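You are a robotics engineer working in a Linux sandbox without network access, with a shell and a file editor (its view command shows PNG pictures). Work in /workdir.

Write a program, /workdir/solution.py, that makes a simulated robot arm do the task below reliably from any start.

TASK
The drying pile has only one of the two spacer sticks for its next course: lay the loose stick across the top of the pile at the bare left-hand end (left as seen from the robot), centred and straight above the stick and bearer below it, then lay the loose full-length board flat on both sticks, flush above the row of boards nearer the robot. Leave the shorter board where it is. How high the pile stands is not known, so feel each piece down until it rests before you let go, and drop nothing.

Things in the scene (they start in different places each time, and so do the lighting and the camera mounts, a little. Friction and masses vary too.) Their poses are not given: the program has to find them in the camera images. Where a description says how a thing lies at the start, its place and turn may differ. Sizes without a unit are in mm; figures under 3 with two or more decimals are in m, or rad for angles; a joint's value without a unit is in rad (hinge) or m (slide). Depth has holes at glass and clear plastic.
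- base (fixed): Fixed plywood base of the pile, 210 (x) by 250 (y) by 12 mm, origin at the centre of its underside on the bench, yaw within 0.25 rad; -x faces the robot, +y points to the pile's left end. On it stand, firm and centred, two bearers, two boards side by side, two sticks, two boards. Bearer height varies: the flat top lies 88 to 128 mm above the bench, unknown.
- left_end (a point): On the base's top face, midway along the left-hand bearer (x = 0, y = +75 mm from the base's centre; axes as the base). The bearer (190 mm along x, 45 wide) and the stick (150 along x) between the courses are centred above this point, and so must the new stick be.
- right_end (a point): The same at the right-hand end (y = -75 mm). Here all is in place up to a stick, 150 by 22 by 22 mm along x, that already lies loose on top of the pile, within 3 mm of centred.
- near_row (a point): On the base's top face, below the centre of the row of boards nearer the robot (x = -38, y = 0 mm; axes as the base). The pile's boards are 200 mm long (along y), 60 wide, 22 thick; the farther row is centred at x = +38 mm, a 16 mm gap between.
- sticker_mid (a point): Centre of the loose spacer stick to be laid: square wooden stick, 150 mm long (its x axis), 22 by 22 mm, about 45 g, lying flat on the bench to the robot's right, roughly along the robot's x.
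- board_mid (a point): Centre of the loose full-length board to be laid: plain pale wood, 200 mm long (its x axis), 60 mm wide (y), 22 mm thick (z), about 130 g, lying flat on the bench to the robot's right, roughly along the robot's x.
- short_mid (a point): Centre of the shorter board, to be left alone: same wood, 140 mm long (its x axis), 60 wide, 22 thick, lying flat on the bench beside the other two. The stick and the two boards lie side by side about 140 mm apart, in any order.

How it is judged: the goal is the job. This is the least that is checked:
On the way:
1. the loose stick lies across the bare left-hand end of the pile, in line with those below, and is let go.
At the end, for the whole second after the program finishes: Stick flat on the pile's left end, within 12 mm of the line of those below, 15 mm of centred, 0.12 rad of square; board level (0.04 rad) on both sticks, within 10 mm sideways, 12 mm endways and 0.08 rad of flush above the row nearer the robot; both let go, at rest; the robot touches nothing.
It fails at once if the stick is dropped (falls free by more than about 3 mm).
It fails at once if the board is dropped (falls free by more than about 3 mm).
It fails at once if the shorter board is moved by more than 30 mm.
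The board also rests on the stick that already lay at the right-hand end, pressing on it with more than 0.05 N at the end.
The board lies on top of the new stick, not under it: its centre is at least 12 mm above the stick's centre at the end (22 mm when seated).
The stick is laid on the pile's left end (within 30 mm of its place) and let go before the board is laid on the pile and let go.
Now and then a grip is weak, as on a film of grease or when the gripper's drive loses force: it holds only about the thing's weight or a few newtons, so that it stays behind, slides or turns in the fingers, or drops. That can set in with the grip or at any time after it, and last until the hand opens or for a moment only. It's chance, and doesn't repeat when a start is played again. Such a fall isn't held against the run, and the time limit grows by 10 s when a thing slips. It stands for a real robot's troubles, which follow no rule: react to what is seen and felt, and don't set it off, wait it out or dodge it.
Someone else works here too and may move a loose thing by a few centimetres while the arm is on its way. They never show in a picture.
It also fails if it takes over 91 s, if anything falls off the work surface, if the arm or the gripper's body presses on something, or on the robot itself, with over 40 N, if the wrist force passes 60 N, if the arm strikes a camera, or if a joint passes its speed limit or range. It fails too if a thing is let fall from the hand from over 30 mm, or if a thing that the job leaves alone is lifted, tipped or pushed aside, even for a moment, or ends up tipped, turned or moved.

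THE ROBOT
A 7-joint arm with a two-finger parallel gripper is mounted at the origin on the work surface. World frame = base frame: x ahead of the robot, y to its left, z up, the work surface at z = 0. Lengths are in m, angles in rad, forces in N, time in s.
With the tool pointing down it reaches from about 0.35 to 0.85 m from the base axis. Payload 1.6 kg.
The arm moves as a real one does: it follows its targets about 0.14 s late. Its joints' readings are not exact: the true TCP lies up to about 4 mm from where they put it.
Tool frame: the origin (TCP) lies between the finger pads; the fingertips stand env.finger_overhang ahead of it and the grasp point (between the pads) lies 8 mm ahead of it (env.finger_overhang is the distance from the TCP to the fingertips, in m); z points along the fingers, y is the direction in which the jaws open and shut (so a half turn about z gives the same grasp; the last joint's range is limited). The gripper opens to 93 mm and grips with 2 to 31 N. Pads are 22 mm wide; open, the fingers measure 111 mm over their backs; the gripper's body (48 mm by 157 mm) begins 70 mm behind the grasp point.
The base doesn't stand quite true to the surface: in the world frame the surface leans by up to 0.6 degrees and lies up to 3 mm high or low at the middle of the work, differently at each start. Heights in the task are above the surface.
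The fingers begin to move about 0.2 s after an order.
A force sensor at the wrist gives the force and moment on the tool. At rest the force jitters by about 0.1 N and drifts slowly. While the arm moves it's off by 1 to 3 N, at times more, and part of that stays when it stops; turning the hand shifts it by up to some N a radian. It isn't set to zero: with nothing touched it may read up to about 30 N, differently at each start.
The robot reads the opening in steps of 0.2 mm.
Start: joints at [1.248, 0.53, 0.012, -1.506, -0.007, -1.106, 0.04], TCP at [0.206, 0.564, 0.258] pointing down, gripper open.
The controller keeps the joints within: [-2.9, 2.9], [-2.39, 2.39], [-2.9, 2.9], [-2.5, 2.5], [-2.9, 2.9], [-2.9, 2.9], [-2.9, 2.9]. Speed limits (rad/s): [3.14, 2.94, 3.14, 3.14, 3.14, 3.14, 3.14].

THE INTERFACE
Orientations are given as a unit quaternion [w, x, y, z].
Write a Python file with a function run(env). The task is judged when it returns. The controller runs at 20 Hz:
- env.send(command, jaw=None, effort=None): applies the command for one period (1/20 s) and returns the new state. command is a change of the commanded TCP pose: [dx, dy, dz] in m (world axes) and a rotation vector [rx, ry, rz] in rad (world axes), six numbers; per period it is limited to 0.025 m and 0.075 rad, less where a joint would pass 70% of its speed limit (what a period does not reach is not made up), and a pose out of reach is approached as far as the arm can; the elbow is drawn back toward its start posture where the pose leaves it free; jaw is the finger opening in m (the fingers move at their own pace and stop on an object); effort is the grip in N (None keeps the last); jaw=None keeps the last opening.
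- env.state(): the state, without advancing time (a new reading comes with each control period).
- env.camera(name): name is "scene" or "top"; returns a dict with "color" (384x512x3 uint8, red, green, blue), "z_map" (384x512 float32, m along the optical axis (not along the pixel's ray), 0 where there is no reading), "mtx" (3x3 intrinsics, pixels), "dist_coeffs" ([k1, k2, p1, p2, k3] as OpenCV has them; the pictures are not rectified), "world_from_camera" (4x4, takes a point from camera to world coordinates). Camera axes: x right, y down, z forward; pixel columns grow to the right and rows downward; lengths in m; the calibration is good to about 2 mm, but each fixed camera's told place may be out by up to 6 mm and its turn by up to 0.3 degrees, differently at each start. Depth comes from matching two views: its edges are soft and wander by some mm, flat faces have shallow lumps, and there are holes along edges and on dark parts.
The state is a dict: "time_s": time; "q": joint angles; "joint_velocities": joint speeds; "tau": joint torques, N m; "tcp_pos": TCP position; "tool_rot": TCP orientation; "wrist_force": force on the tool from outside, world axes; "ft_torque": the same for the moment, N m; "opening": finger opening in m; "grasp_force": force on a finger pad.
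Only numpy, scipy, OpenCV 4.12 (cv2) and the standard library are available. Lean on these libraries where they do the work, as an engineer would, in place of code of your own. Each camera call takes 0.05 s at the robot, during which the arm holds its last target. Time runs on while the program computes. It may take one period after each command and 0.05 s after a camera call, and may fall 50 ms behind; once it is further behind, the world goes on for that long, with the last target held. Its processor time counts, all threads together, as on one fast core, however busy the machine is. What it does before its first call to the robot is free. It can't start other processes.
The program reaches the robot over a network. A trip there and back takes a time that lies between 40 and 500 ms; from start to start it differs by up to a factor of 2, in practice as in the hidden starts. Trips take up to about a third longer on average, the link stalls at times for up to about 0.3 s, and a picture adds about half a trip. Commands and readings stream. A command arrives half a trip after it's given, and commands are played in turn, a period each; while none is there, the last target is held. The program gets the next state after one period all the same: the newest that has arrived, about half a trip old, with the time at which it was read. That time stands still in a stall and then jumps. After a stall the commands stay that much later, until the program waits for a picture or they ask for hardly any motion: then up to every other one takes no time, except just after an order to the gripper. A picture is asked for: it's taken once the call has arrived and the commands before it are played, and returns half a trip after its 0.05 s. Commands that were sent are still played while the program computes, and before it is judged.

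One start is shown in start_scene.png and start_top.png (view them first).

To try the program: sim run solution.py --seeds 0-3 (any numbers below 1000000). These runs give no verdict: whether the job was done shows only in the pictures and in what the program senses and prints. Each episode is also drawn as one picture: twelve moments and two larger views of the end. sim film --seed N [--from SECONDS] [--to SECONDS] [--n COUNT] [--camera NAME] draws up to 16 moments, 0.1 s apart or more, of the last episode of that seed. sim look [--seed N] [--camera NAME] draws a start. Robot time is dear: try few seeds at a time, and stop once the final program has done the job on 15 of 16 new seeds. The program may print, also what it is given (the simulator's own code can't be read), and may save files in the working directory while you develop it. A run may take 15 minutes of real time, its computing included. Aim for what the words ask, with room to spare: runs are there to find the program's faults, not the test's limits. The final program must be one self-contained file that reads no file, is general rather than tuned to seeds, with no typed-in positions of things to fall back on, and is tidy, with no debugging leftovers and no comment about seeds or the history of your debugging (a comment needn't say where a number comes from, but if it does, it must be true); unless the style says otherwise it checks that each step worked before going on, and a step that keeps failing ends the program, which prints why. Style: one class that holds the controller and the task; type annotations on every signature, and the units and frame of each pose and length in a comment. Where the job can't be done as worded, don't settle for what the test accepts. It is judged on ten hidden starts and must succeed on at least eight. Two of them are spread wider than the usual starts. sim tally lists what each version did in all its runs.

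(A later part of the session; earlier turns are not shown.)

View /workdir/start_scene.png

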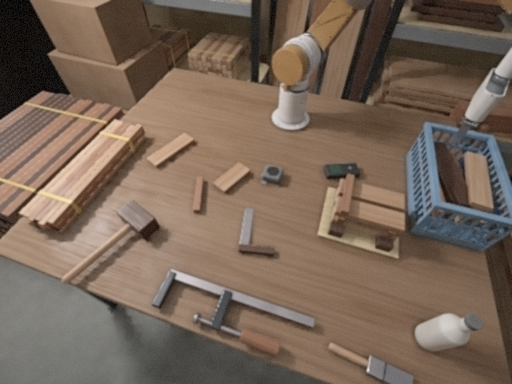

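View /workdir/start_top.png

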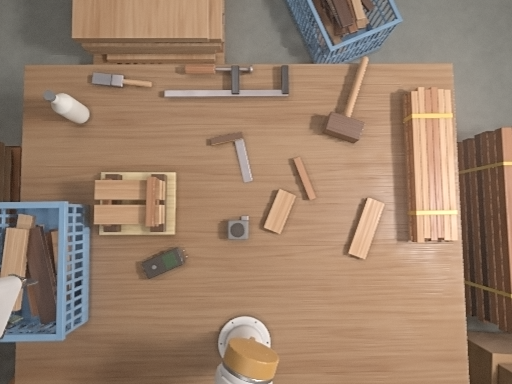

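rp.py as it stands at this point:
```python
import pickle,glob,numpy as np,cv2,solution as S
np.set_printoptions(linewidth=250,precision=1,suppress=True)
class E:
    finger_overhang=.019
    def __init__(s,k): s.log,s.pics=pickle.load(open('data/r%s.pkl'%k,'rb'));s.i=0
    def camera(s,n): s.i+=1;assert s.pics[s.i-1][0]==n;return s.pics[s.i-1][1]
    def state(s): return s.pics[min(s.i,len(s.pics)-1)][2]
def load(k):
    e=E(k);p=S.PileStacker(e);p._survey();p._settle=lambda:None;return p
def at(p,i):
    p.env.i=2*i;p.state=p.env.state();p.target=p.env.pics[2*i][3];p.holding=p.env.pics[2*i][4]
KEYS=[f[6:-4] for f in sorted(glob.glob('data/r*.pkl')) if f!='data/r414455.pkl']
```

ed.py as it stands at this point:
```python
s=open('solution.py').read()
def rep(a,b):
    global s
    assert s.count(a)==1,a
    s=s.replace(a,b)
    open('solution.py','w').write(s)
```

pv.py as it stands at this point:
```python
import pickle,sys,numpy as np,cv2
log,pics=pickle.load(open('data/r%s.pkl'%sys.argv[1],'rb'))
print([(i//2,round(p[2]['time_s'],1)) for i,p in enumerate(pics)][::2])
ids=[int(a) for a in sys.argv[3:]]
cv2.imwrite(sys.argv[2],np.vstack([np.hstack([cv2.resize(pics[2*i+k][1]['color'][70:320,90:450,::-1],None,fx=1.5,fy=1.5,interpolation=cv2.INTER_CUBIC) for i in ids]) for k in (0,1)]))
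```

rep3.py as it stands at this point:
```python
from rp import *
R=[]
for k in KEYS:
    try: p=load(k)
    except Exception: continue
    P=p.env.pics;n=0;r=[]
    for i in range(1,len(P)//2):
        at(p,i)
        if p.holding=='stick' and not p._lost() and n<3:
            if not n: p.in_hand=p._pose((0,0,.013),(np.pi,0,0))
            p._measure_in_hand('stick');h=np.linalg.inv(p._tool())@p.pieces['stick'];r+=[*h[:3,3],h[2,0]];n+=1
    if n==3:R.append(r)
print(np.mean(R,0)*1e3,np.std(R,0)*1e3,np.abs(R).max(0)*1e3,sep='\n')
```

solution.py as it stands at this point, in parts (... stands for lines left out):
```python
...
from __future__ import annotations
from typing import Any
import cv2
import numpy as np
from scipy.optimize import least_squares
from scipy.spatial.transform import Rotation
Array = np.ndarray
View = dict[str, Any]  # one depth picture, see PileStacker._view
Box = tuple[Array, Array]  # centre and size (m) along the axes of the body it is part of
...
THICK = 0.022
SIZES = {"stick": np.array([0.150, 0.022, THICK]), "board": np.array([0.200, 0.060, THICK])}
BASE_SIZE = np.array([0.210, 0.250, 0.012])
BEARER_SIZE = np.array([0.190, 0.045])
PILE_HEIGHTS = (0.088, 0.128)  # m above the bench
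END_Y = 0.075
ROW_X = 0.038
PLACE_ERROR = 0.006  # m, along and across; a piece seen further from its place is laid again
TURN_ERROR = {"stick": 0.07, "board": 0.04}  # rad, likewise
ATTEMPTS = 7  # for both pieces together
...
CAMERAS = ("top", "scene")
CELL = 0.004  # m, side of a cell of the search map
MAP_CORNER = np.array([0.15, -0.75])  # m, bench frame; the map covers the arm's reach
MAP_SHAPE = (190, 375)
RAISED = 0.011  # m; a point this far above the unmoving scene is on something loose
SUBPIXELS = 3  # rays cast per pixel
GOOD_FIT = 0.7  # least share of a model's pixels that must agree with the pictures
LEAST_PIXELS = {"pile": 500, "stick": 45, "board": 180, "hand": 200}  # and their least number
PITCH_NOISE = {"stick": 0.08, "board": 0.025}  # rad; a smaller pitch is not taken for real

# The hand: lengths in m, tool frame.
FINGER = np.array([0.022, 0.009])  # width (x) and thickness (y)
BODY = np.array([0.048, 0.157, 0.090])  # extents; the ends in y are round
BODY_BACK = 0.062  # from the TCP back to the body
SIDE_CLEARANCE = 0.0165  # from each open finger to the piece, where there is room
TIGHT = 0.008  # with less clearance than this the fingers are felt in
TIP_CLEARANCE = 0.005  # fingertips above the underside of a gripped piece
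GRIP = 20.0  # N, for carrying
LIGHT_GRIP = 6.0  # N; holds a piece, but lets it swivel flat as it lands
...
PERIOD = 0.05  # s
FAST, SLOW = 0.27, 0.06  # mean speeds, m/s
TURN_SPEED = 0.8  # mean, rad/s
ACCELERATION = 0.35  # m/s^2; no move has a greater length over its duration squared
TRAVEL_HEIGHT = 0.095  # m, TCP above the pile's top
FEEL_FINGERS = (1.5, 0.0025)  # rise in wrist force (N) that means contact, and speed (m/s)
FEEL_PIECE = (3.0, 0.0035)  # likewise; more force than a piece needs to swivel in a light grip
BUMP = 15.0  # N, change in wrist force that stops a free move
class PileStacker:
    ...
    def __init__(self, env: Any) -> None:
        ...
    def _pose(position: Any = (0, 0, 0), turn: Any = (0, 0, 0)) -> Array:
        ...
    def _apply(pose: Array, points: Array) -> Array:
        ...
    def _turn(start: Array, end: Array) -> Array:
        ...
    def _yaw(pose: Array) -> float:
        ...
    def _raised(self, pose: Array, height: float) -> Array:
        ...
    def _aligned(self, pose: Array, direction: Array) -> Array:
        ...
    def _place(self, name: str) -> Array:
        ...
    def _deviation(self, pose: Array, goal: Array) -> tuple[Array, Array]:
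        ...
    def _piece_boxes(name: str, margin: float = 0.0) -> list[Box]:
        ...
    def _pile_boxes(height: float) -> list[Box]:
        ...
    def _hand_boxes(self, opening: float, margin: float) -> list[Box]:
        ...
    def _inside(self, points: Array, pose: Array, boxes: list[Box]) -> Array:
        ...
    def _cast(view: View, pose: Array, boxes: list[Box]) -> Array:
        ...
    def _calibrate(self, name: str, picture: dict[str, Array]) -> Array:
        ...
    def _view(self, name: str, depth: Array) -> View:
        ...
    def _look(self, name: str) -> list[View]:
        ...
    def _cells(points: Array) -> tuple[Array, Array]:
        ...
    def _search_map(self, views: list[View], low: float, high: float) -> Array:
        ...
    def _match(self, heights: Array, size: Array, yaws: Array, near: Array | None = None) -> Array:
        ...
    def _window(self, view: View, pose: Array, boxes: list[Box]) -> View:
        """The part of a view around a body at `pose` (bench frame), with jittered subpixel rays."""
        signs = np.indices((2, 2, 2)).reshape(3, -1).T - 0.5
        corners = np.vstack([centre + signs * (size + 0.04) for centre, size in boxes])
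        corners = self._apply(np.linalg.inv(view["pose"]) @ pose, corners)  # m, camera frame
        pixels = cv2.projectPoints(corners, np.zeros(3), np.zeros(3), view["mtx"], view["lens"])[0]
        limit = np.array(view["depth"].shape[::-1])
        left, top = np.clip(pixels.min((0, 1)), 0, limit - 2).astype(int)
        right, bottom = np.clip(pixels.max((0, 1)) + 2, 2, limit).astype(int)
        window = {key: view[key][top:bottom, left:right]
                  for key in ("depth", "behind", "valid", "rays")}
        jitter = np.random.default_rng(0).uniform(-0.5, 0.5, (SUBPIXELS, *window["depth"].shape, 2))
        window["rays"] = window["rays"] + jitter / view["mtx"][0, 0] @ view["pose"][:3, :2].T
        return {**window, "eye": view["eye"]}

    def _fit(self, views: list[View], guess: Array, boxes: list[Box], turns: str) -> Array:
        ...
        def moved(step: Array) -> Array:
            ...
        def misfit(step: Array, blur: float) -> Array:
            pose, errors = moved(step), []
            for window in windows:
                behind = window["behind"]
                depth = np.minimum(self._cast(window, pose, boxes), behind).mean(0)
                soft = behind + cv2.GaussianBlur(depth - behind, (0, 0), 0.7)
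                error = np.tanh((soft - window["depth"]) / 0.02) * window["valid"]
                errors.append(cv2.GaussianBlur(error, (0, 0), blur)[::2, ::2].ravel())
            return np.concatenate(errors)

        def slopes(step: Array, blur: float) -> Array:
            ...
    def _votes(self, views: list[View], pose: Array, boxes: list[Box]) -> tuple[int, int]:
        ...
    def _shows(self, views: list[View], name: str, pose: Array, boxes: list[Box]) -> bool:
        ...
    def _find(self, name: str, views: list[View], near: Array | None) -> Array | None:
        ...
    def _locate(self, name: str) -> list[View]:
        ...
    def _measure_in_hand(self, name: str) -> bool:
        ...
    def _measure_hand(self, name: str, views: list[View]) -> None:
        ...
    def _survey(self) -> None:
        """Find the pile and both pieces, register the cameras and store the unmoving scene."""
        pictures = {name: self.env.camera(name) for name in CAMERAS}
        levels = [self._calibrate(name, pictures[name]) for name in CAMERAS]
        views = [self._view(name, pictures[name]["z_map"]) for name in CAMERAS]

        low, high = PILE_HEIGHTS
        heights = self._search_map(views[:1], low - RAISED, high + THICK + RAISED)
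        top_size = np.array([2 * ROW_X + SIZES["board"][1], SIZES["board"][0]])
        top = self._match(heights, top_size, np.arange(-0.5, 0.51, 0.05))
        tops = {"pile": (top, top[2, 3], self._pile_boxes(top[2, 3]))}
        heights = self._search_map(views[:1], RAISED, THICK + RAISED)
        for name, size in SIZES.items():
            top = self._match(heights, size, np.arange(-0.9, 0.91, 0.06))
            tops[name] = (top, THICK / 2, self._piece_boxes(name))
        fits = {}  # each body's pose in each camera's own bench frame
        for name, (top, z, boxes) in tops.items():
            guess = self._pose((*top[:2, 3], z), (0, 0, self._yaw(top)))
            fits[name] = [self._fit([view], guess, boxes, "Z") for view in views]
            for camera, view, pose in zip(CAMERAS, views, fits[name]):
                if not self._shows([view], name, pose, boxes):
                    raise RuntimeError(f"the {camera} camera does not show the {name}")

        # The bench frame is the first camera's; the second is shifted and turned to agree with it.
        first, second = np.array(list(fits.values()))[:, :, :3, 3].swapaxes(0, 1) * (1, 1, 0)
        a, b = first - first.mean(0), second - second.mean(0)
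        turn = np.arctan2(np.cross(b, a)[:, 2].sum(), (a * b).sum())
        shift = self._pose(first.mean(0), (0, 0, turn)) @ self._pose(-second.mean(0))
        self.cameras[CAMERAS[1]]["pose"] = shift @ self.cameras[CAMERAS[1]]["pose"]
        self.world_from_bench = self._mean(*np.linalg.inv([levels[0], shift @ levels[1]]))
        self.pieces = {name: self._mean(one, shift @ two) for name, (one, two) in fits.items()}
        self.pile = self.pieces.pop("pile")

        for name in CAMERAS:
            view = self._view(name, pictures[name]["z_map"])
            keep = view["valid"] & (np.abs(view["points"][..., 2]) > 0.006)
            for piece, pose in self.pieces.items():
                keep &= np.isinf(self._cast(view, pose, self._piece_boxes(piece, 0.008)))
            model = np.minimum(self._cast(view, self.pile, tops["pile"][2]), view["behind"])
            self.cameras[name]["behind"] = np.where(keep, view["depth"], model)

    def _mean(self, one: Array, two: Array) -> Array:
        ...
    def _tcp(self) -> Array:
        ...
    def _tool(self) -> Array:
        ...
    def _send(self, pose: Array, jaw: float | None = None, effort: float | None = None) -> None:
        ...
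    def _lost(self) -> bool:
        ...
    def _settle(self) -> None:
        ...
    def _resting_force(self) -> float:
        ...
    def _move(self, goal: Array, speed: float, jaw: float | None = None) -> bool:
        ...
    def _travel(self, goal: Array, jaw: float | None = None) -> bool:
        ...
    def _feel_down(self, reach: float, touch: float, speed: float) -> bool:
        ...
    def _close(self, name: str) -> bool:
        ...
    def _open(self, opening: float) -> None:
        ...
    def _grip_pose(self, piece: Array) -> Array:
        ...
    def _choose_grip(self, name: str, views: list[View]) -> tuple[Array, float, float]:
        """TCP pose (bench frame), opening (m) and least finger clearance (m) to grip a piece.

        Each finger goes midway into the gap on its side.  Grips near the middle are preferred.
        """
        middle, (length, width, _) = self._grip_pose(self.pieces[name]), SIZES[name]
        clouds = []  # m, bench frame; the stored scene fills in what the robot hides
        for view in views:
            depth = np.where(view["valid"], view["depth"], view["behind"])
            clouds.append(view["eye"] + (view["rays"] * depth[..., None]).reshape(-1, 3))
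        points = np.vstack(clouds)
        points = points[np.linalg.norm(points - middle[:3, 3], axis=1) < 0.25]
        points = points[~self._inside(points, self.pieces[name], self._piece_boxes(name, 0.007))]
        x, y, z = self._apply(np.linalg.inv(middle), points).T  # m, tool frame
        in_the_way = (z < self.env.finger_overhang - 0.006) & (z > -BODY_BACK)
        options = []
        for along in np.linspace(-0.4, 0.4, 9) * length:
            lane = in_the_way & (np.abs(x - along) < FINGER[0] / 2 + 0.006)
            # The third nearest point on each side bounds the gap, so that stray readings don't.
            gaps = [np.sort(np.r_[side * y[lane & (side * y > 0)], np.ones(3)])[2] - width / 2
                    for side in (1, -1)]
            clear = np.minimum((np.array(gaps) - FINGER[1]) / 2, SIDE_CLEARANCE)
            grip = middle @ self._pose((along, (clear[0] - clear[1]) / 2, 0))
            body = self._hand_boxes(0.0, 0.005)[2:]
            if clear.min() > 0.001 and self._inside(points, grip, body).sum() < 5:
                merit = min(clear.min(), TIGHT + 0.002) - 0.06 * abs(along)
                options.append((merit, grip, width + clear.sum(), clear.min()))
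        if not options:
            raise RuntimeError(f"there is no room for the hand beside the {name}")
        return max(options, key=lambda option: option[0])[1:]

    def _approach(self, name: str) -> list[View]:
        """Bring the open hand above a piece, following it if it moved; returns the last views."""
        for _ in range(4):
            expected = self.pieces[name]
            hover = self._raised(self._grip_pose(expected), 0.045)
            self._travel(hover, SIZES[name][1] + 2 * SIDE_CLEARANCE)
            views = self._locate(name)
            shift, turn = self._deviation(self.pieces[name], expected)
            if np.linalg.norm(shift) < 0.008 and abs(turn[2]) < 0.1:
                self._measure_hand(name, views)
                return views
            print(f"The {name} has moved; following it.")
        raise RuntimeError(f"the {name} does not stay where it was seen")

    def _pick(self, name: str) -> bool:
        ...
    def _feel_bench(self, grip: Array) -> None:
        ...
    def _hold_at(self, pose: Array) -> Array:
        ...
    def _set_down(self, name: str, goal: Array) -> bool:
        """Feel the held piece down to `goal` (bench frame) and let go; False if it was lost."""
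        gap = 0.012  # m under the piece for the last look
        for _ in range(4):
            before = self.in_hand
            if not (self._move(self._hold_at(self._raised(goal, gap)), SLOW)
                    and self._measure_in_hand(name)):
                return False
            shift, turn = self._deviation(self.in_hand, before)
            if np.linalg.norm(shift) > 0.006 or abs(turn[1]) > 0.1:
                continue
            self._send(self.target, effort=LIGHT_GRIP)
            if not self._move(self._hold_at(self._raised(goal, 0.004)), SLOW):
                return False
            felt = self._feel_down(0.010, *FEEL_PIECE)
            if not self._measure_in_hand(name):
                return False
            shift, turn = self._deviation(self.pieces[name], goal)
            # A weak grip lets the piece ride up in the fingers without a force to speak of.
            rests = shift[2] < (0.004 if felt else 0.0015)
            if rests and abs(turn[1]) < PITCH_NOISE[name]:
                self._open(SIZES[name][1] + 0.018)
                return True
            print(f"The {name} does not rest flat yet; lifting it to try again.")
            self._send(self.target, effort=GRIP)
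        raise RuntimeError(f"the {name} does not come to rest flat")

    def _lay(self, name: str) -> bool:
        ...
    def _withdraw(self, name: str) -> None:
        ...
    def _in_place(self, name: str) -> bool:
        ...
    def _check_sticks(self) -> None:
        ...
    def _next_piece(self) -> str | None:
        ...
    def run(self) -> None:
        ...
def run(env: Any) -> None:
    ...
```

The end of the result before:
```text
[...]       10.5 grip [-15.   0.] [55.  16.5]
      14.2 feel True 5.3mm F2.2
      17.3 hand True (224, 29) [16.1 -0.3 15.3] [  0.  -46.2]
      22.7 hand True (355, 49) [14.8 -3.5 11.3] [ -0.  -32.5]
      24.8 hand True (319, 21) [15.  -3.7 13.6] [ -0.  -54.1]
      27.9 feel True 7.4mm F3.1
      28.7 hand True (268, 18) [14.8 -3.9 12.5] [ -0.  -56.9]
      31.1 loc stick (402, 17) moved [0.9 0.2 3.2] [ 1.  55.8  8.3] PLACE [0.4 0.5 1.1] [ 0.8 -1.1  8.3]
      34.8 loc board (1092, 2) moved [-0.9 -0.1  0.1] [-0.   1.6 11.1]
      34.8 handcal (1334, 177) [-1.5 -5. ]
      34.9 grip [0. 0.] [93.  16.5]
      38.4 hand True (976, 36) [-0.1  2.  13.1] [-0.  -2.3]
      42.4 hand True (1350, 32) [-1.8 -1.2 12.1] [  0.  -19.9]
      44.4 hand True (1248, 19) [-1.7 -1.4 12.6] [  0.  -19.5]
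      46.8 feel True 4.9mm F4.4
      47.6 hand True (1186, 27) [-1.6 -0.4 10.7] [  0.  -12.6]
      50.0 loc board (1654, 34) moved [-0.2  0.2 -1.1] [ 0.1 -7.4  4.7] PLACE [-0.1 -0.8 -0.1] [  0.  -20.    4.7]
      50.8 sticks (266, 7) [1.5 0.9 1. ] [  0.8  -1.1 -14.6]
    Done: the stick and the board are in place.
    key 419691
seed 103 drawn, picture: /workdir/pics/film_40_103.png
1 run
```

```bash
cd /workdir; python3 - <<'E'
from rp import *
p=load('419691');at(p,2);v=p._look('stick');p.pieces['stick']=p._find('stick',v,p.pieces['stick']);g=p._grip_pose(p.pieces['stick'])
for w in v:
    d=np.where(w['valid'],w['depth'],w['behind']);P=(w['eye']+w['rays']*d[...,None]).reshape(-1,3)
    m=p._inside(P,g,p._hand_boxes(0,.005)[2:]);print(p._apply(np.linalg.inv(g),P[m])*1e3,w['valid'].ravel()[m])
    m=(P[:,1]<-.58)&(P[:,1]>-.66)&(abs(P[:,0]-.5)<.15);print(np.percentile(P[m,2],[50,90,99,100])*1e3)
print(g[:3,3])
E
```

```text
[] []
[65.2 68.2 70.7 96.9]
[] []
[65.7 67.6 69.  70.4]
[ 0.4 -0.5  0. ]
```

```bash
cd /workdir; python3 - <<'E'
from ed import *
rep('{"stick": 0.08, "board": 0.025}','{"stick": 0.1, "board": 0.05}')
rep('''            if np.linalg.norm(shift) < 0.008 and abs(turn[2]) < 0.1:
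''','''            # Lengthwise it matters little, and is poorly seen where the piece's ends are hidden.
            if abs(shift[0]) < 0.03 and abs(shift[1]) < 0.01 and abs(turn[2]) < 0.15:
''')
rep("self._feel_down(0.010, *FEEL_PIECE)","self._feel_down(0.012, *FEEL_PIECE)")
E
python3 - <<'E'
from rp import *
p=load('419691');at(p,2);v=p._look('stick');p.pieces['stick']=p._find('stick',v,p.pieces['stick']);g=p._grip_pose(p.pieces['stick'])
for w in v:
    d=np.where(w['valid'],w['depth'],w['behind']);P=(w['eye']+w['rays']*d[...,None]).reshape(-1,3)
    L=p._apply(np.linalg.inv(g),P)*1e3;m=(abs(L[:,0])<50)&(abs(L[:,1])<50)&(L[:,2]<13)&(L[:,2]>-62)&~p._inside(P,p.pieces['stick'],p._piece_boxes('stick',.007))
    print(np.c_[L[m],w['valid'].ravel()[m]])
E
```

```text
[]
[[-1.4 18.6 10.2  1. ]
 [ 3.1 21.1 12.5  1. ]
 [ 9.7 20.9 11.8  1. ]
 [45.  18.3 10.5  1. ]]
```

```bash
cd /workdir; python3 - <<'E'
from ed import *
rep('''        points = points[~self._inside(points, self.pieces[name], self._piece_boxes(name, 0.007))]
''','''        soft_edged = self._piece_boxes(name, 0.011)
        points = points[~self._inside(points, self.pieces[name], soft_edged)]
''')
rep("clear.min() > 0.001","clear.min() > 0.002")
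E
sim run solution.py --seeds 200-207 | grep -v drawn
```

```text
seed 200: ran (51.38 s, 1.89 s of it while the program computed)
  peaks (forces smoothed over 0.04 s; joint_speed as a share of its limit): {'wrist_N': 9.33, 'joint_speed': 0.28}
  printed:
    Done: the stick and the board are in place.
seed 201: ran (47.79 s, 1.27 s of it while the program computed)
  peaks (forces smoothed over 0.04 s; joint_speed as a share of its limit): {'wrist_N': 10.28, 'joint_speed': 0.3}
  printed:
    Done: the stick and the board are in place.
seed 202: ran (48.07 s, 1.24 s of it while the program computed)
  peaks (forces smoothed over 0.04 s; joint_speed as a share of its limit): {'wrist_N': 11.59, 'joint_speed': 0.3}
  printed:
    Done: the stick and the board are in place.
seed 203: ran (63.86 s, 1.8 s of it while the program computed)
  peaks (forces smoothed over 0.04 s; joint_speed as a share of its limit): {'wrist_N': 10.54, 'joint_speed': 0.27}; upsets: ['sticker was moved 23 mm at 4.7 s']
  printed:
    The stick has moved; following it.
    The board slipped out of the fingers.
    Done: the stick and the board are in place.
seed 204: ran (51.33 s, 1.89 s of it while the program computed)
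  peaks (forces smoothed over 0.04 s; joint_speed as a share of its limit): {'wrist_N': 12.18, 'joint_speed': 0.26}
  printed:
    Done: the stick and the board are in place.
seed 205: ran (48.93 s, 1.9 s of it while the program computed)
  peaks (forces smoothed over 0.04 s; joint_speed as a share of its limit): {'wrist_N': 10.67, 'joint_speed': 0.34}; upsets: ['sticker was moved 21 mm at 4.6 s']
  printed:
    The stick has moved; following it.
    Done: the stick and the board are in place.
seed 206: ran (45.04 s, 1.87 s of it while the program computed)
  peaks (forces smoothed over 0.04 s; joint_speed as a share of its limit): {'wrist_N': 7.57, 'joint_speed': 0.27}; upsets: ['sticker was moved 22 mm at 4.8 s']
  printed:
    The stick has moved; following it.
    Done: the stick and the board are in place.
seed 207: ran (56.2 s, 1.45 s of it while the program computed)
  peaks (forces smoothed over 0.04 s; joint_speed as a share of its limit): {'wrist_N': 12.39, 'joint_speed': 0.32}; upsets: ['sticker was moved 16 mm at 5.4 s']
  printed:
    Done: the stick and the board are in place.
8 run
```

```bash
cd /workdir; sim run solution.py --seeds 208-215 | grep -v drawn; python3 - <<'E'
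import cv2,glob,numpy as np
T=[];U=[]
for s in range(200,216):
    im=cv2.imread(sorted(glob.glob('pics/film_*_%d.png'%s))[-1])
    a=cv2.resize(im[810:1070,780:1140],None,fx=1.4,fy=1.4,interpolation=cv2.INTER_CUBIC);cv2.putText(a,str(s),(5,25),0,.8,(255,255,255),2);T.append(a)
cv2.imwrite('a.png',np.vstack([np.hstack(T[i:i+4]) for i in range(0,16,4)]))
E
sim film --seed 203 --from 35 --to 53 --n 16; sim tally
```

View /workdir/a.png

```text
seed 208: ran (49.64 s, 1.22 s of it while the program computed)
  peaks (forces smoothed over 0.04 s; joint_speed as a share of its limit): {'wrist_N': 12.03, 'joint_speed': 0.35}
  printed:
    Done: the stick and the board are in place.
seed 209: ran (32.04 s, 0.9 s of it while the program computed)
  peaks (forces smoothed over 0.04 s; joint_speed as a share of its limit): {'wrist_N': 11.41, 'joint_speed': 0.28}
  printed:
    The stick slid in the fingers; setting it down for a new grip.
    The stick does not rest flat yet; lifting it to try again.
    Stopped: the stick does not come to rest flat.
seed 210: ran (59.13 s, 1.93 s of it while the program computed)
  peaks (forces smoothed over 0.04 s; joint_speed as a share of its limit): {'wrist_N': 9.79, 'joint_speed': 0.28}; upsets: ['sticker was moved 23 mm at 6.0 s']
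  printed:
    The board slipped out of the fingers.
    Done: the stick and the board are in place.
seed 211: ran (39.85 s, 2.11 s of it while the program computed)
  peaks (forces smoothed over 0.04 s; joint_speed as a share of its limit): {'wrist_N': 9.14, 'joint_speed': 0.29}; upsets: ['sticker was moved 22 mm at 5.1 s']
  printed:
    The board has moved; following it.
    Stopped: the board is felt in the hand but can't be made out there.
seed 212: ran (49.5 s, 1.82 s of it while the program computed)
  peaks (forces smoothed over 0.04 s; joint_speed as a share of its limit): {'wrist_N': 10.23, 'joint_speed': 0.23}
  printed:
    Done: the stick and the board are in place.
seed 213: ran (47.67 s, 1.29 s of it while the program computed)
  peaks (forces smoothed over 0.04 s; joint_speed as a share of its limit): {'wrist_N': 9.04, 'joint_speed': 0.29}
  printed:
    Done: the stick and the board are in place.
seed 214: ran (58.88 s, 2.06 s of it while the program computed)
  peaks (forces smoothed over 0.04 s; joint_speed as a share of its limit): {'wrist_N': 11.49, 'joint_speed': 0.32}; upsets: ['sticker was moved 24 mm at 4.4 s']
  printed:
    The stick has moved; following it.
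    The stick slipped out of the fingers.
    Done: the stick and the board are in place.
seed 215: ran (45.86 s, 1.46 s of it while the program computed)
  peaks (forces smoothed over 0.04 s; joint_speed as a share of its limit): {'wrist_N': 9.78, 'joint_speed': 0.38}; upsets: ['sticker was moved 25 mm at 4.6 s']
  printed:
    The stick has moved; following it.
    Done: the stick and the board are in place.
8 run
picture: /workdir/pics/part_4_203.png
versions 1-4: 16 runs
version 5, dev.py: 6 runs, on seeds 5-10; peak wrist force 27 N, highest fall 0 mm, largest shift of a thing to be left alone 0 mm
version 6, i1.py: 1 runs, on seeds 11; peak wrist force 10 N, highest fall 120 mm, largest shift of a thing to be left alone 0 mm
version 7, i2.py: 1 runs, on seeds 12; peak wrist force 16 N, highest fall 29 mm, largest shift of a thing to be left alone 0 mm
version 8, i3.py: 1 runs, on seeds 13; peak wrist force 8 N, highest fall 0 mm, largest shift of a thing to be left alone 0 mm
version 9, i4.py: 1 runs, on seeds 14; peak wrist force 10 N, highest fall 123 mm, largest shift of a thing to be left alone 3 mm
version 10, i3.py: 1 runs, on seeds 13; peak wrist force 10 N, highest fall 60 mm, largest shift of a thing to be left alone 0 mm
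version 11, i4.py: 1 runs, on seeds 14; peak wrist force 9 N, highest fall 130 mm, largest shift of a thing to be left alone 0 mm
version 12, i5.py: 1 runs, on seeds 15; peak wrist force 12 N, highest fall 0 mm, largest shift of a thing to be left alone 58 mm
version 13, i6.py: 1 runs, on seeds 16; peak wrist force 9 N, highest fall 0 mm, largest shift of a thing to be left alone 0 mm
version 14, solution.py: 8 runs, on seeds 100-107; peak wrist force 15 N, highest fall 0 mm, largest shift of a thing to be left alone 0 mm
version 15, dev.py: 2 runs, on seeds 103,105; peak wrist force 11 N, highest fall 0 mm, largest shift of a thing to be left alone 0 mm
version 16, solution.py as it stands: 16 runs, on seeds 200-215; peak wrist force 12 N, highest fall 0 mm, largest shift of a thing to be left alone 0 mm
```

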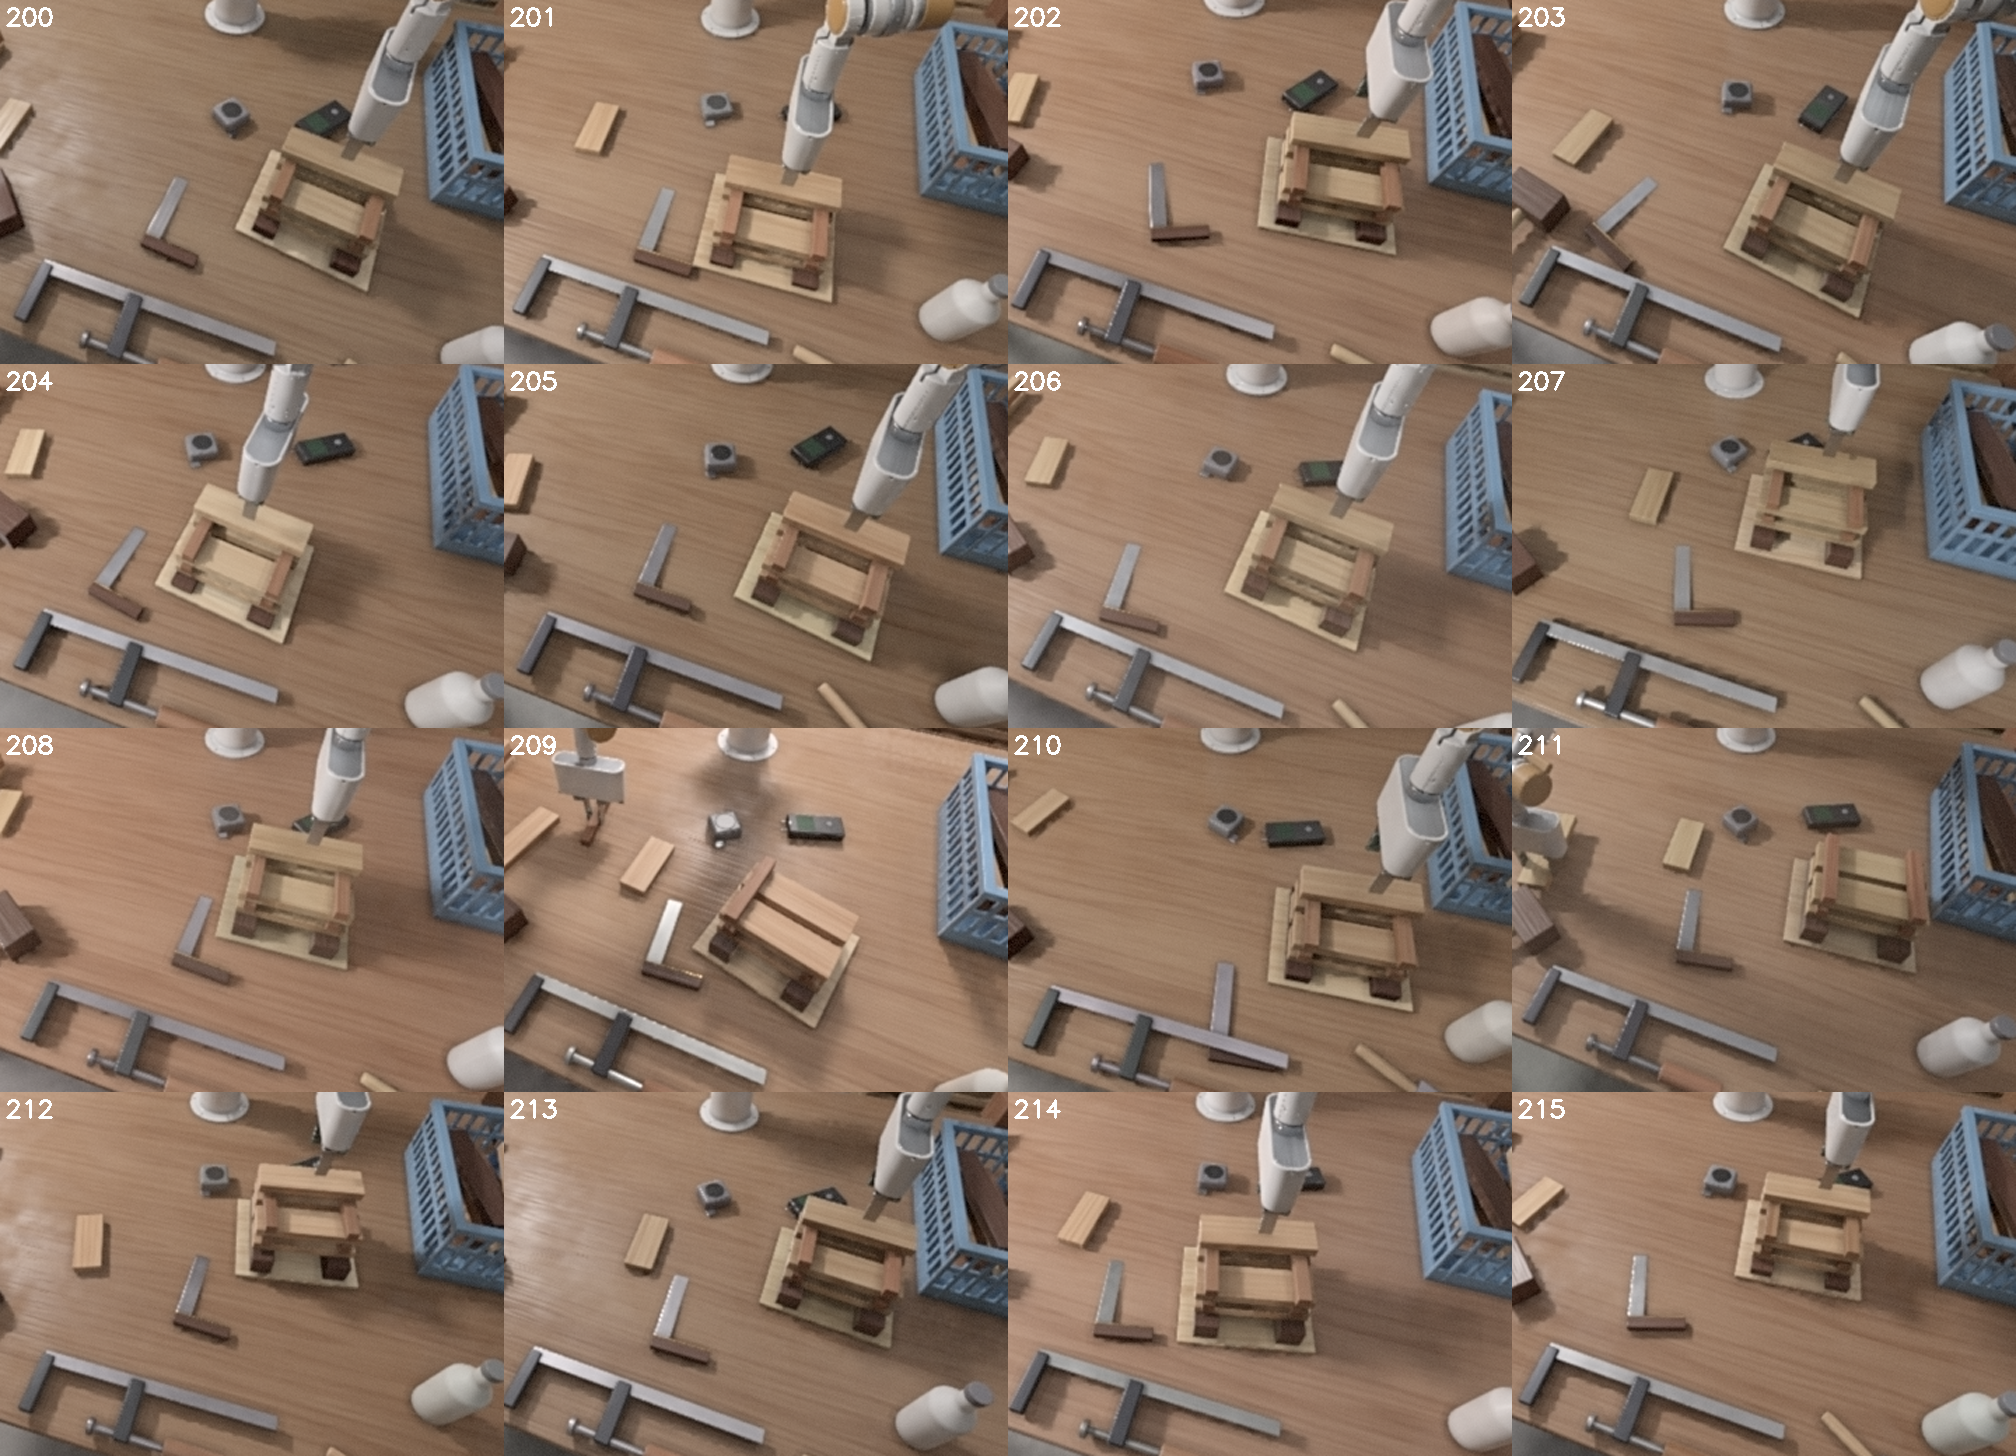

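```bash
cd /workdir; cat solution.py dev_tail.py > dev.py; sim run dev.py --seeds 209,211
```

```text
seed 209: ran (23.75 s, 1.47 s of it while the program computed)
  peaks (forces smoothed over 0.04 s; joint_speed as a share of its limit): {'wrist_N': 11.54, 'joint_speed': 0.28}
  printed:
      8.2 loc stick (102, 1) moved [ 0.7 -0.6 -2.2] [  2.5 -66.4  31.9]
      8.3 handcal (1166, 131) [-1.5  1.1]
      8.3 grip [ 0. -0.] [55.  16.5]
      13.9 feel True 10.1mm F4.5
      17.4 hand True (66, 4) [-1.   2.6 15. ] [ -0.  -21.8]
    Stopped: the stick is felt in the hand but can't be made out there.
    key 413317
seed 211: ran (36.9 s, 2.3 s of it while the program computed)
  peaks (forces smoothed over 0.04 s; joint_speed as a share of its limit): {'wrist_N': 8.05, 'joint_speed': 0.29}; upsets: ['sticker was moved 22 mm at 5.5 s']
  printed:
      7.0 loc stick (169, 2) moved [21.9  5.3 -1.1] [ 0.1  6.3 -6.3]
      7.0 handcal (1128, 184) [ 2.1 -0.4]
      7.1 grip [0.  1.6] [51.8 13.3]
      12.3 feel True 9.1mm F1.7
      15.2 hand True (117, 15) [ 0.7  0.5 12. ] [ 0. 14.]
      19.2 hand True (344, 40) [-0.7  1.1 14.2] [-0.   5.2]
      21.1 hand True (303, 13) [-1.9  0.2 15.7] [  0.  -12.1]
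      23.6 feel True 5.4mm F3.1
      24.3 hand True (269, 11) [ 0.9  0.5 12.8] [ 0.  -5.6]
      26.5 loc stick (405, 20) moved [ 0.4  0.7 -2.1] [ -0.1  -9.3 -20.5] PLACE [ 3.2  0.4 -0.7] [ -0.1 -14.9 -20.5]
      31.6 loc board (509, 44) moved [21.3  0.3  0.3] [  0.1  13.5 -29. ]
      31.6 handcal (1280, 170) [0.9 0.2]
      31.7 grip [-0.  0.] [93.  16.5]
    Stopped: the board is felt in the hand but can't be made out there.
    key 425858
seed 209 drawn, picture: /workdir/pics/film_58_209.png
seed 211 drawn, picture: /workdir/pics/film_58_211.png
2 run
```

```bash
cd /workdir; cat > dbg.py <<'E'
from rp import *
def show(p,v,pose,n):
    o=[]
    for w in v:
        W=p._window(w,pose,p._piece_boxes(n,.03));d=np.minimum(p._cast(W,pose,p._piece_boxes(n)),W['behind']).mean(0)
        for im in((W['behind']-W['depth']),(W['behind']-d)):
            a=cv2.applyColorMap(np.uint8(np.clip(im/.2+.2,0,1)*255),cv2.COLORMAP_TURBO);a[~W['valid']]//=4
            c=np.zeros((100,100,3),np.uint8);a=a[:100,:100];c[:a.shape[0],:a.shape[1]]=a;o.append(c)
    return cv2.resize(np.hstack(o),None,fx=4,fy=4,interpolation=0)
O=[]
p=load('413317');at(p,3);v=p._look('stick');e=p._tool()@p._pose((0,0,.013),(np.pi,0,0));b=p._piece_boxes('stick');print(p._tool()[:3,3]*1e3,p.pile[:3,3]*1e3)
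q=p._fit(v,e,b,'Y');print(p._votes(v,e,b),p._votes(v,q,b),np.array(p._deviation(q,e))*1e3);O.append(show(p,v,e,'stick'))
p=load('425858');b=p._piece_boxes('board');s=p.pieces['board'];p.pieces['stick']=p._place('stick');print(s[:3,3]*1e3)
at(p,7);v=p._look('board');q=p._find('board',v,s);print(p._votes(v,s,b),p._votes(v,q,b),np.array(p._deviation(p._fit(v,s,b,'ZY'),s))*1e3);O.append(show(p,v,s,'board'))
at(p,8);v=p._look('board');e=p._tool()@p._pose((0,0,.013),(np.pi,0,0));q=p._fit(v,e,b,'Y');print(p._votes(v,e,b),p._votes(v,q,b),np.array(p._deviation(q,e))*1e3);O.append(show(p,v,e,'board'))
cv2.imwrite('a.png',np.vstack(O))
E
python3 dbg.py; python3 pv.py 425858 b.png 0 7 8;  python3 pv.py 413317 c.png 0 2 3; python3 -c "
import cv2,numpy as np;cv2.imwrite('b.png',np.vstack([cv2.imread('b.png'),cv2.imread('c.png')]))"
```

View /workdir/a.png

View /workdir/b.png

```text
[615.  293.4 217.9] [597.  217.1 117. ]
(279, 61) (208, 139) [[ 1.2 -2.3  4.1]
 [ 0.  64.8  0. ]]
[ 592.3 -297.7   10.6]
(513, 6) (500, 40) [[ 25.9   0.1   0.2]
 [  0.2  13.7 -28.3]]
(317, 123) (316, 145) [[24.4  1.  -4. ]
 [ 0.  -2.7 -0. ]]
[(0, 0.2), (1, 6.6), (2, 14.9), (3, 18.9), (4, 20.8), (5, 24.0), (6, 26.1), (7, 31.2), (8, 34.9)]
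[(0, 0.3), (1, 7.6), (2, 17.0), (3, 21.6)]
```

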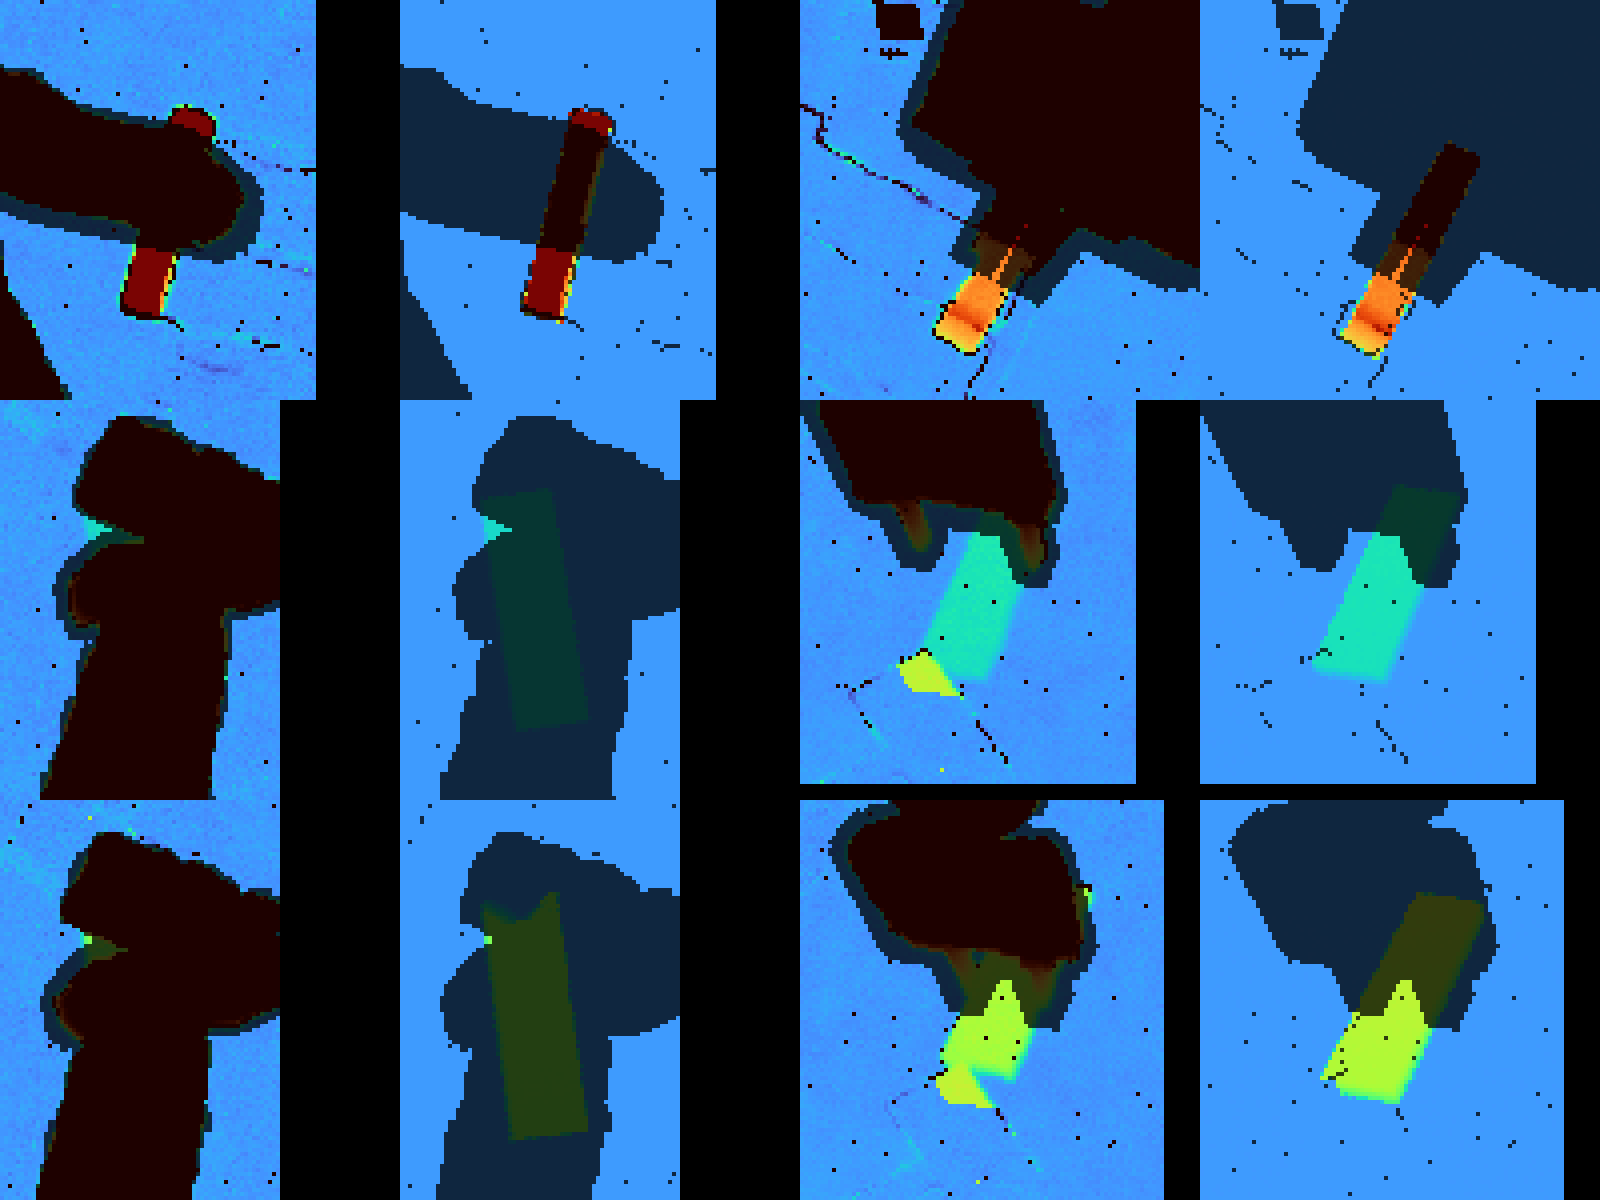

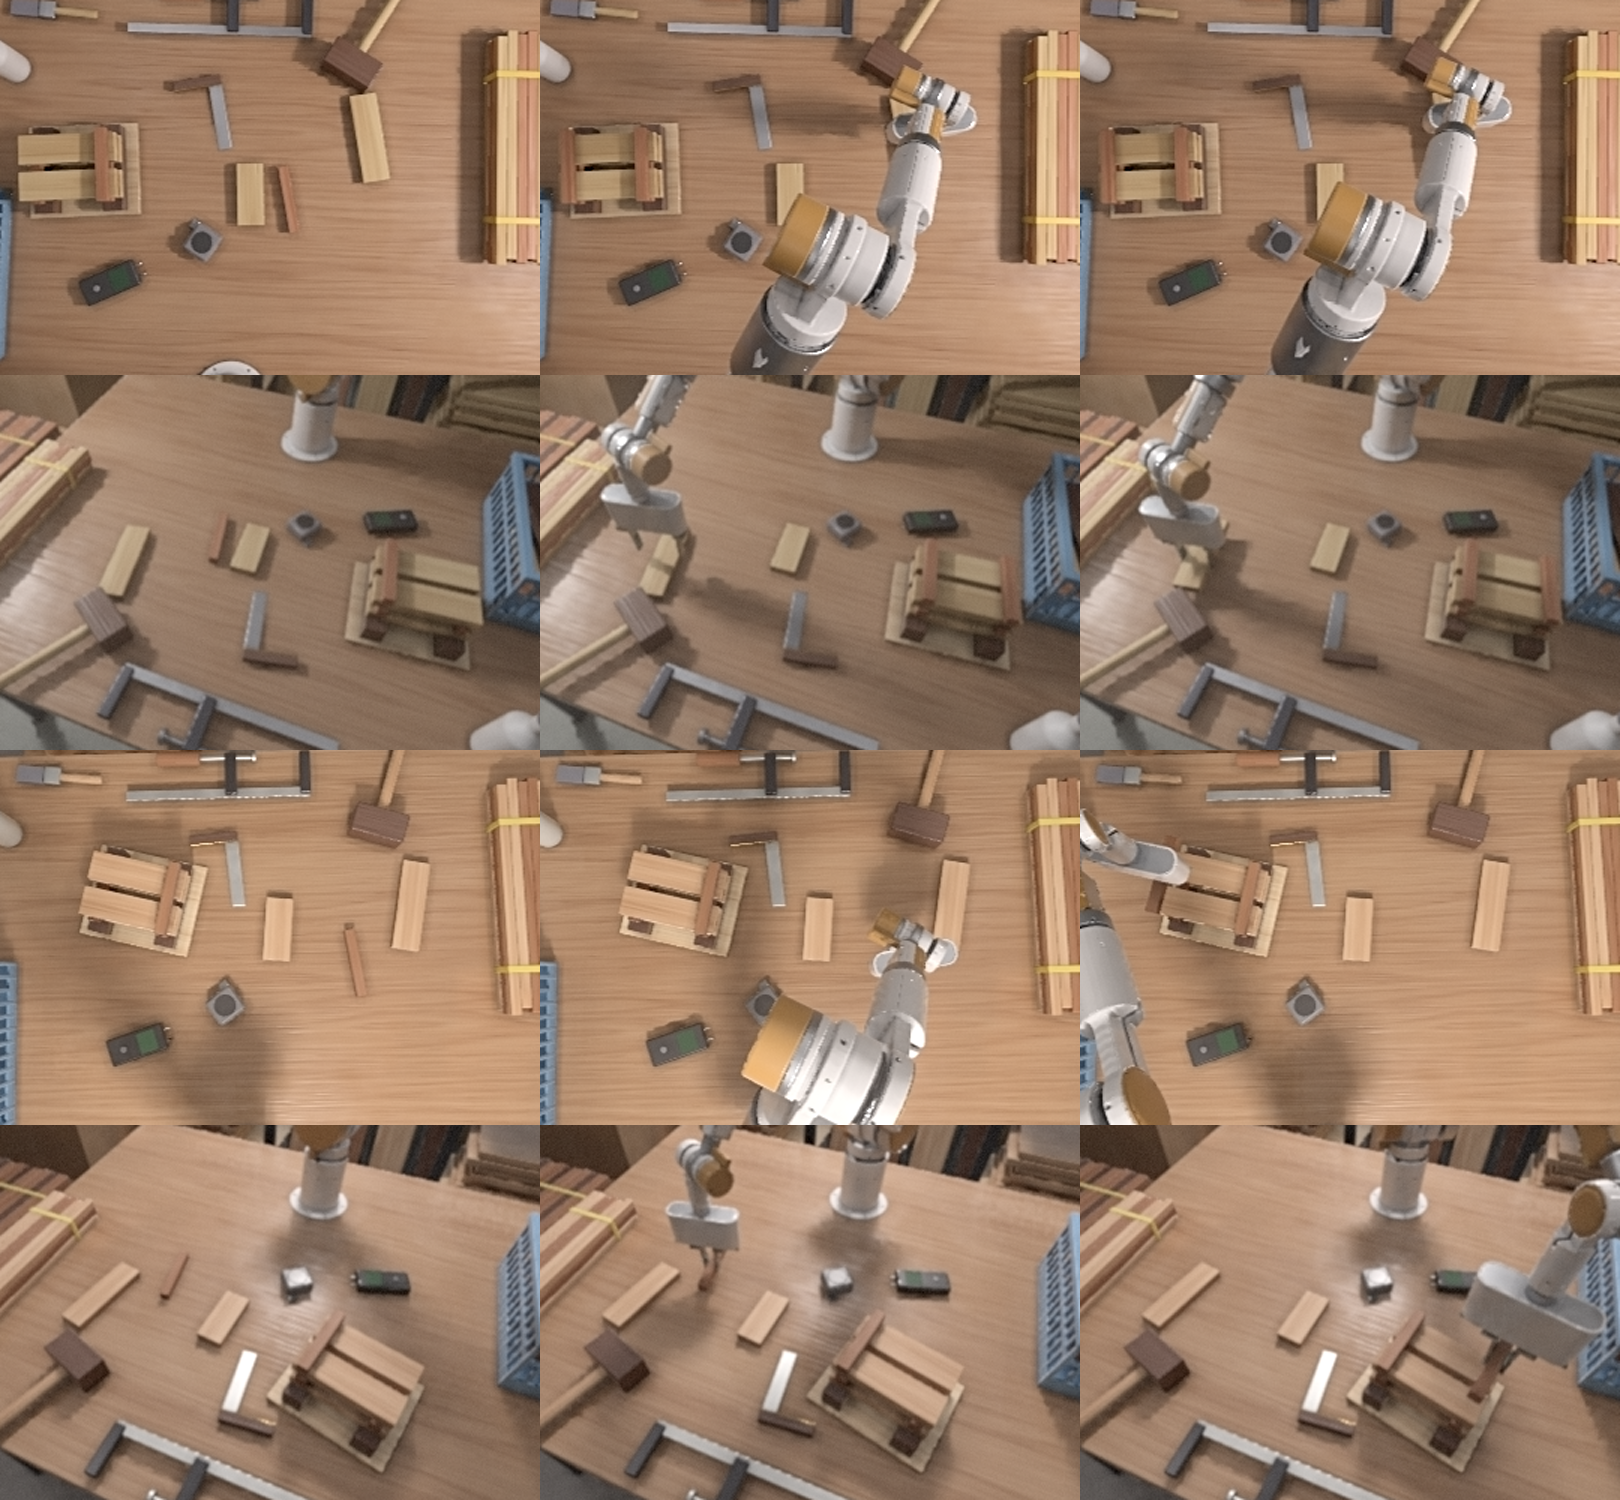

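```bash
cd /workdir; cat > rep3.py <<'E'
from rp import *
import sys
from multiprocessing import Pool
cv2.setNumThreads(1)
def one(k):
    p=load(k);P=p.env.pics;out=[];cnt={'stick':0,'board':0}
    if k=='409774': return out
    for i in range(1,len(P)//2):
        at(p,i);n=p.holding
        if n and not p._lost() and cnt[n]<3:
            if n=='board': p.pieces['stick']=p._place('stick')
            v=p._look(n);b=p._piece_boxes(n);e=p._tool()@p._pose((.015*(k=='419691' and n=='stick'),0,.013),(np.pi,0,0))
            q=p._fit(v,e,b,'Y');h=np.linalg.inv(p._tool())@q;a,g=p._votes(v,q,b)
            out.append((n,min(cnt[n],1),[*h[:3,3]*1e3,h[2,0]*1e3,100*a/(a+g)]));cnt[n]+=1
    return out
with Pool(4) as pl: R=sum(pl.map(one,KEYS),[])
for n in('stick','board'):
  for c in(0,1):
    A=np.array([r[2] for r in R if r[:2]==(n,c)]);print(n,c,len(A),A.mean(0),A.std(0),'maxpitch %.0f minq %.0f'%(abs(A[:,3]).max(),A[:,4].min()))
E
export OMP_NUM_THREADS=1; python3 rep3.py; python3 - <<'E'
from ed import *
rep('''                keep &= np.isinf(self._cast(view, pose, self._piece_boxes(piece, 0.008)))
''','''                keep &= view["depth"] < self._cast(view, pose, self._piece_boxes(piece, 0.008))
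''')
rep('''        return {**window, "eye": view["eye"]}''','''        # A reading is the less sure, the greater the depth step it lies next to.
        near = cv2.erode(np.where(window["depth"] > 0, window["depth"], 9), np.ones((3, 3)))
        step = np.maximum(cv2.dilate(window["depth"], np.ones((3, 3))) - near, 0)
        return {**window, "eye": view["eye"], "doubt": 0.008 + 0.6 * step}''')
rep('''window["depth"]) / 0.02)''','''window["depth"]) / window["doubt"])''')
E
python3 rep3.py; cp solution.py s0.py; for v in "0.004 + 1.0" "0.008 + 1.5" "0.012 + 1.0"; do echo $v; sed "s/0.008 + 0.6/$v/" s0.py > solution.py; python3 rep3.py; done; cp s0.py solution.py
```

```text
stick 0 17 [ 1.7 -1.9 15.5 12.8 95. ] [ 3.8  2.7  3.5 52.1  3. ] maxpitch 118 minq 88
stick 1 33 [ 1.2 -2.4 14.9 12.3 89.1] [ 3.9  2.1  2.5 30.1  6.9] maxpitch 68 minq 60
board 0 16 [ 2.1 -2.2 16.8  0.4 96.1] [ 6.   2.1  1.7 10.6  7.2] maxpitch 25 minq 69
board 1 30 [ 1.1  2.2 16.1 -1.3 96.2] [2.8 2.4 1.5 9.  0.9] maxpitch 24 minq 95
stick 0 17 [ 1.5 -1.8 16.4  1.3 95.1] [ 3.8  2.7  2.7 34.3  3. ] maxpitch 66 minq 90
stick 1 33 [ 1.1 -2.5 15.4  2.9 90.7] [ 3.8  2.1  1.7 19.   4.1] maxpitch 57 minq 82
board 0 16 [-1.  -2.3 16.6  1.2 97.8] [6.6 2.1 1.6 7.4 1. ] maxpitch 17 minq 96
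board 1 30 [ 0.9  2.2 15.9 -0.3 96. ] [2.8 2.4 1.5 6.4 0.9] maxpitch 17 minq 94
0.004 + 1.0
stick 0 17 [ 1.5 -1.8 16.5 -0.5 94.6] [ 3.8  2.8  2.4 36.6  2.7] maxpitch 81 minq 90
stick 1 33 [ 1.1 -2.5 15.6  2.1 90.9] [ 3.8  2.1  1.6 14.2  4. ] maxpitch 44 minq 82
board 0 16 [-0.9 -2.4 16.5  1.6 97.8] [6.4 2.  1.5 7.1 1.2] maxpitch 18 minq 95
board 1 30 [ 0.8  2.3 15.9 -0.4 96. ] [2.8 2.4 1.5 5.6 1. ] maxpitch 15 minq 94
0.008 + 1.5
stick 0 17 [ 1.5 -1.8 16.2  3.  94.9] [ 3.8  2.7  2.3 31.2  2.9] maxpitch 55 minq 90
stick 1 33 [ 1.1 -2.5 15.5  3.3 90.7] [ 3.8  2.2  1.7 16.8  4. ] maxpitch 54 minq 81
board 0 16 [-0.9 -2.2 16.5  1.8 97.7] [6.4 2.  1.5 7.1 1.2] maxpitch 18 minq 95
board 1 30 [ 0.8  2.3 15.9 -0.1 96. ] [2.8 2.4 1.5 6.  0.9] maxpitch 12 minq 94
0.012 + 1.0
stick 0 17 [ 1.5 -1.8 16.3 -0.1 94.9] [ 3.8  2.7  2.7 38.9  3.1] maxpitch 78 minq 89
stick 1 33 [ 1.2 -2.5 15.4  4.8 90.5] [ 3.8  2.1  1.7 18.8  4. ] maxpitch 64 minq 83
board 0 16 [-0.9 -2.3 16.5  1.5 97.7] [6.4 2.  1.6 7.5 1.2] maxpitch 17 minq 95
board 1 30 [ 0.8  2.3 15.9 -0.4 96. ] [2.8 2.4 1.5 6.8 1. ] maxpitch 17 minq 94
```

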